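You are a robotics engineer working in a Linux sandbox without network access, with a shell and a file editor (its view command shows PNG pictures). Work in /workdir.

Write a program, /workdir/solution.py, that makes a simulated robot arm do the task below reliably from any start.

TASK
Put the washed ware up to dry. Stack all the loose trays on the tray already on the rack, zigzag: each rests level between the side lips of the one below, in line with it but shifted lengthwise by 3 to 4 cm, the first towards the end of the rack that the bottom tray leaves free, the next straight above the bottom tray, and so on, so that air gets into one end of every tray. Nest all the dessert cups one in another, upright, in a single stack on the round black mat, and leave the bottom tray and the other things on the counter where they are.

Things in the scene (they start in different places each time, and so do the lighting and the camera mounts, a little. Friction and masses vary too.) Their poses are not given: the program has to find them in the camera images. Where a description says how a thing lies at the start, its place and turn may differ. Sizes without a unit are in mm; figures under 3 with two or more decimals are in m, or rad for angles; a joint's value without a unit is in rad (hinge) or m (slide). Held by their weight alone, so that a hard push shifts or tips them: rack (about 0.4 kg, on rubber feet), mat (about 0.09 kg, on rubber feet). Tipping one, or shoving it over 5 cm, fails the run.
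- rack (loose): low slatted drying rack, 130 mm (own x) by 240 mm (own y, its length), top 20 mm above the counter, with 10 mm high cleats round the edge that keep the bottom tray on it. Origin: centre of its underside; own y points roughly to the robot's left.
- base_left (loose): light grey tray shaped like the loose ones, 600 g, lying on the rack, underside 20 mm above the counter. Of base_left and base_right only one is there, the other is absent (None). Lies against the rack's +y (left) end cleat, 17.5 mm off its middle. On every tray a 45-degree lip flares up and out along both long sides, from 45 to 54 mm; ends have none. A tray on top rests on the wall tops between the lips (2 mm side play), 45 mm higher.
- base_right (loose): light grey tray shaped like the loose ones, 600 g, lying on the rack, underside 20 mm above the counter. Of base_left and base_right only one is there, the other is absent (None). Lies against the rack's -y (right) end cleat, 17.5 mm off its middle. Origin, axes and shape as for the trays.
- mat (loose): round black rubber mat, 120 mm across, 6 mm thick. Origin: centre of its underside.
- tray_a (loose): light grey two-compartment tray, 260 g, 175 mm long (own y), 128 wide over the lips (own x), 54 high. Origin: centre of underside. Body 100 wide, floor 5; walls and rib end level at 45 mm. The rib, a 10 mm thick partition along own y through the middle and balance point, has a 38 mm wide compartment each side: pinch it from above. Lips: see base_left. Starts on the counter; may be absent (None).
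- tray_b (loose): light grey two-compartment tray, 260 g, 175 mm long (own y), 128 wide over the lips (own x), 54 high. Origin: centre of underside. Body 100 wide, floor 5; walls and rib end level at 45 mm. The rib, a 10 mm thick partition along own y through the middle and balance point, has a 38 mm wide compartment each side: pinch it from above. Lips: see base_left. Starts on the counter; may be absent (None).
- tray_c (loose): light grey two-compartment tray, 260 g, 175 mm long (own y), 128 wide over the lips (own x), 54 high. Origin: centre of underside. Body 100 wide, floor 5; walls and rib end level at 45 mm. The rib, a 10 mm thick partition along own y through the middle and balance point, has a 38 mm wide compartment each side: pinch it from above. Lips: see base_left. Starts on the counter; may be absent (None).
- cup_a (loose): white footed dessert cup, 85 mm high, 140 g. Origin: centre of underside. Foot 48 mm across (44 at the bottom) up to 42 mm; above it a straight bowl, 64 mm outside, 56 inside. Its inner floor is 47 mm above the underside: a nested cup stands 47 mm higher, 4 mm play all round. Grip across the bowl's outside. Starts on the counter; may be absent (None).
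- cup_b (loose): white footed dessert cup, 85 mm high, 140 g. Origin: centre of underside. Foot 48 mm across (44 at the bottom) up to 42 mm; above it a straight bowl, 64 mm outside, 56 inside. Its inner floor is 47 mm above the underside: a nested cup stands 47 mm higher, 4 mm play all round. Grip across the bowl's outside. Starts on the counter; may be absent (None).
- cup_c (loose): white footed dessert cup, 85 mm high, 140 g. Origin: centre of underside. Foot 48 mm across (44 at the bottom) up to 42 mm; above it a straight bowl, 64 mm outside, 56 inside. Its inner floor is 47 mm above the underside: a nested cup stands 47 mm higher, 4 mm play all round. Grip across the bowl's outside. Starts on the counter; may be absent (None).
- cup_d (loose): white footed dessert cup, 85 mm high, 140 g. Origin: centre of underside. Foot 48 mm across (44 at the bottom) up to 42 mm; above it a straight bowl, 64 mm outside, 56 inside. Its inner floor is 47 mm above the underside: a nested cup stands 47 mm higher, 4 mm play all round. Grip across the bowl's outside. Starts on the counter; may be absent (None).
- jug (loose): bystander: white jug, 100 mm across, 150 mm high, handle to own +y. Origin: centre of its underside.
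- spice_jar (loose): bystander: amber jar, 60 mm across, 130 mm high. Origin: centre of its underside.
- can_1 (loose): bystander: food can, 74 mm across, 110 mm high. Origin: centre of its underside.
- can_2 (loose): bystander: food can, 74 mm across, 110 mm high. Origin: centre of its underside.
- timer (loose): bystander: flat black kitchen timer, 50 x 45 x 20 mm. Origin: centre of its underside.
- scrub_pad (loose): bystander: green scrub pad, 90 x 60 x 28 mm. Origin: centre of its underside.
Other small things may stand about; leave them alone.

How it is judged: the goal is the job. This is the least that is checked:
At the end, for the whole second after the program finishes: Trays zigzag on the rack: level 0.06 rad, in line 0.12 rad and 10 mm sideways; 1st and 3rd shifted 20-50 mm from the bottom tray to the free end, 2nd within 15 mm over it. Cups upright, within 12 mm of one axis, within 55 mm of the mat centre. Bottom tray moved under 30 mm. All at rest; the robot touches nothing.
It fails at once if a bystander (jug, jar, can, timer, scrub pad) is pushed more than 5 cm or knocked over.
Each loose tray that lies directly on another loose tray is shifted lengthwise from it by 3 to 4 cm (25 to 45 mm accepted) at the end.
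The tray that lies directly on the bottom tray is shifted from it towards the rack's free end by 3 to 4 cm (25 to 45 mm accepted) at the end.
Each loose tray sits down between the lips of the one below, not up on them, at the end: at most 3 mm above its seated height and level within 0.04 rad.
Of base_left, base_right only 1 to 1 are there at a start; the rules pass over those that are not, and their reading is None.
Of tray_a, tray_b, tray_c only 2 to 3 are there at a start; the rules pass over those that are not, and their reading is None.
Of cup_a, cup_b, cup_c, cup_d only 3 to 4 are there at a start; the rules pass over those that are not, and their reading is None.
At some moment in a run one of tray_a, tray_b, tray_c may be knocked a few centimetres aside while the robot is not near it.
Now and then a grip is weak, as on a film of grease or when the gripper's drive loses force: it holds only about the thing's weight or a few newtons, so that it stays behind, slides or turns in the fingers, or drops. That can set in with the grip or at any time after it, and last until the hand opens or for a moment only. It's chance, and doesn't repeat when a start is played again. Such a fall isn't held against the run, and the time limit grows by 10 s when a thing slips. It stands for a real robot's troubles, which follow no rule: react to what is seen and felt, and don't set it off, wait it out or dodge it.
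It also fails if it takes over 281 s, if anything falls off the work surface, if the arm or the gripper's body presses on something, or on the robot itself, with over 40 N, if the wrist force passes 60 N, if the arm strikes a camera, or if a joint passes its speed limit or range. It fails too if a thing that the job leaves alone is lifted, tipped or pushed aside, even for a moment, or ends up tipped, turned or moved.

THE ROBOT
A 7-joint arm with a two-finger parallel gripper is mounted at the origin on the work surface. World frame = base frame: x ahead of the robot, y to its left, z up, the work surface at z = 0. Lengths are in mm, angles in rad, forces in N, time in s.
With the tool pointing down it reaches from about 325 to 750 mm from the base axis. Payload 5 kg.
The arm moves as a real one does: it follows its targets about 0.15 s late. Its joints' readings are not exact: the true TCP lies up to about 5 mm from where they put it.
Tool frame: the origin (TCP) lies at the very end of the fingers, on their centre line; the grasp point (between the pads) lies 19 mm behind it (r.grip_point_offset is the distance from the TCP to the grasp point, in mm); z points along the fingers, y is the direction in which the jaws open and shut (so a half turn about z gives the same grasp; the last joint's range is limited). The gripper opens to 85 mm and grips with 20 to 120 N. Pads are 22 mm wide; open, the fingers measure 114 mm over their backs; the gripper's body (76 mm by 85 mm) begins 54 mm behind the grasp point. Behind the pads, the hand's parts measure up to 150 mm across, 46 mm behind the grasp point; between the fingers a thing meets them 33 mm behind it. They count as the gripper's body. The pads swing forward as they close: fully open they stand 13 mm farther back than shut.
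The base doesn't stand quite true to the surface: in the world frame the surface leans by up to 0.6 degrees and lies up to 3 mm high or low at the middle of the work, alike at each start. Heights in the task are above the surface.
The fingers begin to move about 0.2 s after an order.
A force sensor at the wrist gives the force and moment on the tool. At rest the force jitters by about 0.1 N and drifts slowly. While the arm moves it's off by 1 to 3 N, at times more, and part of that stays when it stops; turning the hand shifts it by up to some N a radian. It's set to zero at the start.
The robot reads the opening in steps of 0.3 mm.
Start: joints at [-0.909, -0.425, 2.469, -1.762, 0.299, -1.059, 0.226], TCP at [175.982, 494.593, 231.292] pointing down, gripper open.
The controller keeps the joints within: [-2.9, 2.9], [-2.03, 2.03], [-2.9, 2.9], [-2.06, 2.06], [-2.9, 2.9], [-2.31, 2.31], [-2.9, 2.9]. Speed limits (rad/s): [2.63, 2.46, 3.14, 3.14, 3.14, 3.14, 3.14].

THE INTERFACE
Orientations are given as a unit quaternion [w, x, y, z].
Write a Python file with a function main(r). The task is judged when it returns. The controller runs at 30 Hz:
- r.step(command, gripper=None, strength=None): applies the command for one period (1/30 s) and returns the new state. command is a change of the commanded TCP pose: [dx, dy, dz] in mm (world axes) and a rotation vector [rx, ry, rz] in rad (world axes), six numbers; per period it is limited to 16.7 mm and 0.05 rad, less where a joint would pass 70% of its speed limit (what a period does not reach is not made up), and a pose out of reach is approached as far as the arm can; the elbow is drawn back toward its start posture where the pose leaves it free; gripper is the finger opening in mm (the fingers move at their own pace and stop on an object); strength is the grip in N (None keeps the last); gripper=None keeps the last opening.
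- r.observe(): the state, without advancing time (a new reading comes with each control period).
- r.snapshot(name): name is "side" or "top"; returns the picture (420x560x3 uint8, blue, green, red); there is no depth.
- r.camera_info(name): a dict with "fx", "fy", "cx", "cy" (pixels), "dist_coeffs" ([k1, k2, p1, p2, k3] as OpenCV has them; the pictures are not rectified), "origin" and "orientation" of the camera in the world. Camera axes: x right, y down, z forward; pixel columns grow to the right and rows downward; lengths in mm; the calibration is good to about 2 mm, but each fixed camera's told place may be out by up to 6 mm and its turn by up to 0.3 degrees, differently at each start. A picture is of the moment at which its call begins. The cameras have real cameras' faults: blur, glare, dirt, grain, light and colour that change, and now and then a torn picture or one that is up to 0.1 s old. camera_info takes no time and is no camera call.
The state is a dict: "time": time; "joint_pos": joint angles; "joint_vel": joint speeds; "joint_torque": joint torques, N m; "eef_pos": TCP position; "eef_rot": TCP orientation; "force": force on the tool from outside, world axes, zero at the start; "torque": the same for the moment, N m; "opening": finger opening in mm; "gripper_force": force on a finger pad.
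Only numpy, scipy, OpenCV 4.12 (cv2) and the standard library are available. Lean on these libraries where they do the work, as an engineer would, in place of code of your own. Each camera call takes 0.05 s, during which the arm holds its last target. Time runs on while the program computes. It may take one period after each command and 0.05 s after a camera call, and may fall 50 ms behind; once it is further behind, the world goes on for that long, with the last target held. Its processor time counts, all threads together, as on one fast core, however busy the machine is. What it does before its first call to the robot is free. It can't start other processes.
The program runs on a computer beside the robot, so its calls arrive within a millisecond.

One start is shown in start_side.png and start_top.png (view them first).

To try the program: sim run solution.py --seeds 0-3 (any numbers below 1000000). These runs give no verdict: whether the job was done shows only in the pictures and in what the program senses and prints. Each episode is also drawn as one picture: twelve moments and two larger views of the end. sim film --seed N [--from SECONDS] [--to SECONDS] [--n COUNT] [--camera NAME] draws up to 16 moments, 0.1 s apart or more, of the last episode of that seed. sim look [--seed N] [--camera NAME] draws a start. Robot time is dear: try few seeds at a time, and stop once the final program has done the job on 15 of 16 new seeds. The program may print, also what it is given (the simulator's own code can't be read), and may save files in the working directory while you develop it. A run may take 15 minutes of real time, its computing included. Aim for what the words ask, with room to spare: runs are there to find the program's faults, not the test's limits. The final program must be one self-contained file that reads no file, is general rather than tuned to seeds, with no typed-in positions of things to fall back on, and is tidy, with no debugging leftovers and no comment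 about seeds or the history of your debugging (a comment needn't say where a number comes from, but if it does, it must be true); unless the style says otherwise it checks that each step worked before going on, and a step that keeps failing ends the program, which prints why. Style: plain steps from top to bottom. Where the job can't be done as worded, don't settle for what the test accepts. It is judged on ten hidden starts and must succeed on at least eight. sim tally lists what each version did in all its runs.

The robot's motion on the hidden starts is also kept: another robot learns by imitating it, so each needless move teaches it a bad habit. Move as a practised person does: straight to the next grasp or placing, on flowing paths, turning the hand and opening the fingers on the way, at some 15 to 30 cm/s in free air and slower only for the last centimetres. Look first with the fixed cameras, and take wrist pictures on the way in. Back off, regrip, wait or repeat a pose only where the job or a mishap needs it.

View /workdir/start_side.png

View /workdir/start_top.png

```bash
cd /workdir; ls -la; sim --help; sim run --help; sim look --help; sim film --help; nproc; python3 -c "import cv2,scipy,numpy;print(cv2.__version__,scipy.__version__,numpy.__version__)"
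```

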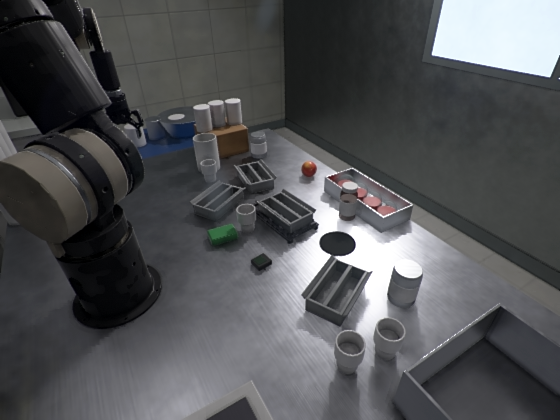

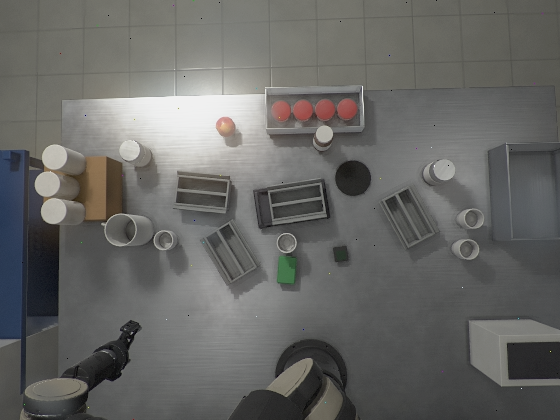

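```text
total 548
drwxr-xr-x  3 agent agent   4096 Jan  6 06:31 .
drwxr-xr-x 23 root  root    4096 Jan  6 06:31 ..
drwxr-xr-x  2 agent agent   4096 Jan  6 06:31 pics
-rw-r--r--  1 agent agent 265337 Jan  1  1970 start_side.png
-rw-r--r--  1 agent agent 280570 Jan  1  1970 start_top.png
usage: sim [-h] {run,look,film,tally} ...

positional arguments:
  {run,look,film,tally}

options:
  -h, --help            show this help message and exit
usage: sim run [-h] [--seeds SEEDS] [--film] program

positional arguments:
  program

options:
  -h, --help     show this help message and exit
  --seeds SEEDS
  --film
usage: sim look [-h] [--seed SEED] [--camera CAMERA]

options:
  -h, --help       show this help message and exit
  --seed SEED
  --camera CAMERA
usage: sim film [-h] [--seed SEED] [--from START] [--to STOP] [--n N]
                [--camera CAMERA]

options:
  -h, --help       show this help message and exit
  --seed SEED
  --from START
  --to STOP
  --n N
  --camera CAMERA
4
4.12.0 1.16.1 2.3.5
```

```bash
cd /workdir; mkdir -p data; cat > grab.py <<'E'
import numpy as np, cv2, pickle, os, time
def main(r):
    s=r.observe()
    d={'state':s,'info':{n:r.camera_info(n) for n in('top','side')},'top':[],'side':[]}
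    for i in range(5):
        for n in('top','side'):
            d[n].append(r.snapshot(n))
    print(s); print(d['info']); print([a for a in dir(r) if not a.startswith('_')], r.grip_point_offset)
    k=len([f for f in os.listdir('data') if f.endswith('.pkl')])
    pickle.dump(d,open('data/g_%d_%d.pkl'%(time.time()*1000,os.getpid()),'wb'))
E
time sim run grab.py --seeds 0-3; ls data pics; sim look --seed 5; sim tally
```

```text
seed 0: ran (1.8 s)
  peaks (forces smoothed over 0.04 s; joint_speed as a share of its limit): {'wrist_N': 0.03, 'joint_speed': 0.0}
  printed:
    {'time': 0.0, 'joint_pos': array([-0.90941777, -0.42489257,  2.46958438, -1.76269847,  0.29894707,
           -1.05874821,  0.22583931]), 'joint_vel': array([-6.73613384e-04, -2.53157530e-04, -2.57946149e-04, -7.10213166e-05,
            3.66809283e-04,  1.31263858e-03,  4.08653377e-04]), 'joint_torque': array([ 2.63557088e-01,  5.95149904e+01, -1.10497969e+01,  2.34858173e+01,
           -1.82026197e+00,  6.07140453e-04,  4.66169363e-02]), 'eef_pos': array([175.92989485, 494.36332983, 231.1574911 ]), 'eef_rot': array([ 1.93713536e-04,  8.17080038e-01,  5.76524186e-01, -1.93551993e-04]), 'force': array([0., 0., 0.]), 'torque': array([-0.00189183, -0.0012237 , -0.00284561]), 'gripper_force': 0.0, 'opening': 85.26}
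    {'top': {'fx': 403.42750000000007, 'fy': 403.2991666666667, 'cx': 281.775, 'cy': 209.22583333333333, 'dist_coeffs': array([ 7.630e-03, -4.988e-02, -9.000e-05, -4.700e-04,  3.309e-02]), 'origin': array([ 452.53540923,   60.5215841 , 1366.55594535]), 'orientation': array([-0.02567331,  0.71056008, -0.70265784,  0.02678074])}, 'side': {'fx': 341.29375, 'fy': 340.95250000000004, 'cx': 281.18875, 'cy': 210.34875, 'dist_coeffs': array([-5.334e-02,  6.130e-02,  9.000e-05,  2.300e-04, -2.032e-02]), 'origin': array([  50.86482618, -812.01821249,  724.27246239]), 'orientation': array([-0.45327194,  0.85224628, -0.23248174,  0.11905069])}}
    ['PlanningError', 'camera_info', 'grip_point_offset', 'observe', 'snapshot', 'step'] 18.700000000000003
seed 1: ran (1.8 s)
  peaks (forces smoothed over 0.04 s; joint_speed as a share of its limit): {'wrist_N': 0.03, 'joint_speed': 0.0}
  printed:
    {'time': 0.0, 'joint_pos': array([-0.90939246, -0.42486938,  2.46954909, -1.76272366,  0.29895422,
           -1.05868127,  0.22578929]), 'joint_vel': array([-5.76234941e-04, -5.85115099e-06,  1.01254477e-03,  5.05064776e-04,
            4.50399595e-04,  8.07168433e-04,  5.99435497e-04]), 'joint_torque': array([ 2.70348589e-01,  5.95655257e+01, -1.10255028e+01,  2.35459738e+01,
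           -1.77524584e+00,  2.00162054e-02,  4.58256907e-02]), 'eef_pos': array([175.93358237, 494.3795317 , 231.16153711]), 'eef_rot': array([ 1.64954107e-04,  8.17070475e-01,  5.76537754e-01, -1.73505642e-04]), 'force': array([0., 0., 0.]), 'torque': array([ 0.00280807, -0.00642474,  0.00190083]), 'gripper_force': 0.0, 'opening': 85.26}
    {'top': {'fx': 403.42750000000007, 'fy': 403.2991666666667, 'cx': 281.775, 'cy': 209.22583333333333, 'dist_coeffs': array([ 7.630e-03, -4.988e-02, -9.000e-05, -4.700e-04,  3.309e-02]), 'origin': array([ 451.96175678,   81.15099182, 1348.38840797]), 'orientation': array([-0.01884026,  0.71187072, -0.70116441,  0.0354061 ])}, 'side': {'fx': 341.29375, 'fy': 340.95250000000004, 'cx': 281.18875, 'cy': 210.34875, 'dist_coeffs': array([-5.334e-02,  6.130e-02,  9.000e-05,  2.300e-04, -2.032e-02]), 'origin': array([  67.35827008, -814.5940244 ,  720.16227155]), 'orientation': array([-0.45763011,  0.85497212, -0.21563066,  0.11445864])}}
    ['PlanningError', 'camera_info', 'grip_point_offset', 'observe', 'snapshot', 'step'] 18.700000000000003
seed 2: ran (1.8 s)
  peaks (forces smoothed over 0.04 s; joint_speed as a share of its limit): {'wrist_N': 0.03, 'joint_speed': 0.0}
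  printed:
    {'time': 0.0, 'joint_pos': array([-0.9093584 , -0.42486851,  2.46956537, -1.76270083,  0.29892669,
           -1.05866097,  0.22580615]), 'joint_vel': array([ 0.00040742,  0.00025984,  0.00069263, -0.0005565 ,  0.00036819,
            0.00046739,  0.00039359]), 'joint_torque': array([ 2.62645413e-01,  5.95191401e+01, -1.11010317e+01,  2.34852660e+01,
           -1.80641731e+00,  4.03689390e-03, -8.04489377e-03]), 'eef_pos': array([175.91743991, 494.40630703, 231.16744742]), 'eef_rot': array([ 1.55900079e-04,  8.17055667e-01,  5.76558748e-01, -1.55112907e-04]), 'force': array([0., 0., 0.]), 'torque': array([ 0.0007072 ,  0.00368953, -0.00200945]), 'gripper_force': 0.0, 'opening': 85.26}
    {'top': {'fx': 403.42750000000007, 'fy': 403.2991666666667, 'cx': 281.775, 'cy': 209.22583333333333, 'dist_coeffs': array([ 7.630e-03, -4.988e-02, -9.000e-05, -4.700e-04,  3.309e-02]), 'origin': array([ 449.77598695,   52.49560154, 1349.70004964]), 'orientation': array([-0.03361882,  0.70717959, -0.7060451 ,  0.01634374])}, 'side': {'fx': 341.29375, 'fy': 340.95250000000004, 'cx': 281.18875, 'cy': 210.34875, 'dist_coeffs': array([-5.334e-02,  6.130e-02,  9.000e-05,  2.300e-04, -2.032e-02]), 'origin': array([  52.32767867, -803.66322565,  728.20133238]), 'orientation': array([-0.45954703,  0.85297854, -0.21112049,  0.12912117])}}
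    ['PlanningError', 'camera_info', 'grip_point_offset', 'observe', 'snapshot', 'step'] 18.700000000000003
seed 3: ran (1.8 s)
  peaks (forces smoothed over 0.04 s; joint_speed as a share of its limit): {'wrist_N': 0.03, 'joint_speed': 0.0}
  printed:
    {'time': 0.0, 'joint_pos': array([-0.90938295, -0.42487307,  2.46954009, -1.7627037 ,  0.29898828,
           -1.05869461,  0.22581413]), 'joint_vel': array([ 5.98200333e-05,  3.91269504e-04,  1.62141523e-04, -4.01450278e-04,
            4.55694567e-05, -1.03482790e-04,  3.06748472e-04]), 'joint_torque': array([ 3.13951834e-01,  5.95407203e+01, -1.10746478e+01,  2.34391146e+01,
           -1.80773114e+00,  3.33688036e-02,  5.63726071e-02]), 'eef_pos': array([175.91952946, 494.38651845, 231.16512864]), 'eef_rot': array([ 1.53713020e-04,  8.17080593e-01,  5.76523415e-01, -1.81781979e-04]), 'force': array([0., 0., 0.]), 'torque': array([-0.0018689 , -0.0025981 , -0.00397295]), 'gripper_force': 0.0, 'opening': 85.26}
    {'top': {'fx': 403.42750000000007, 'fy': 403.2991666666667, 'cx': 281.775, 'cy': 209.22583333333333, 'dist_coeffs': array([ 7.630e-03, -4.988e-02, -9.000e-05, -4.700e-04,  3.309e-02]), 'origin': array([ 478.55975577,   49.06506062, 1382.72512535]), 'orientation': array([-0.01447117,  0.71222853, -0.70167614,  0.01310391])}, 'side': {'fx': 341.29375, 'fy': 340.95250000000004, 'cx': 281.18875, 'cy': 210.34875, 'dist_coeffs': array([-5.334e-02,  6.130e-02,  9.000e-05,  2.300e-04, -2.032e-02]), 'origin': array([  68.30837896, -801.52912823,  717.10583426]), 'orientation': array([-0.45292464,  0.85924337, -0.20597109,  0.11889496])}}
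    ['PlanningError', 'camera_info', 'grip_point_offset', 'observe', 'snapshot', 'step'] 18.700000000000003
4 run
data:
g_1799217091679_881.pkl
g_1799217091713_876.pkl
g_1799217091713_879.pkl
g_1799217092006_880.pkl

pics:
picture: /workdir/pics/look_1.png
version 1, grab.py: 4 runs, on seeds 0-3; peak wrist force 0 N, highest fall 0 mm, largest shift of a thing to be left alone 0 mm
The program as it stands hasn't run.

real	0m7.112s
user	0m0.022s
sys	0m0.013s
```

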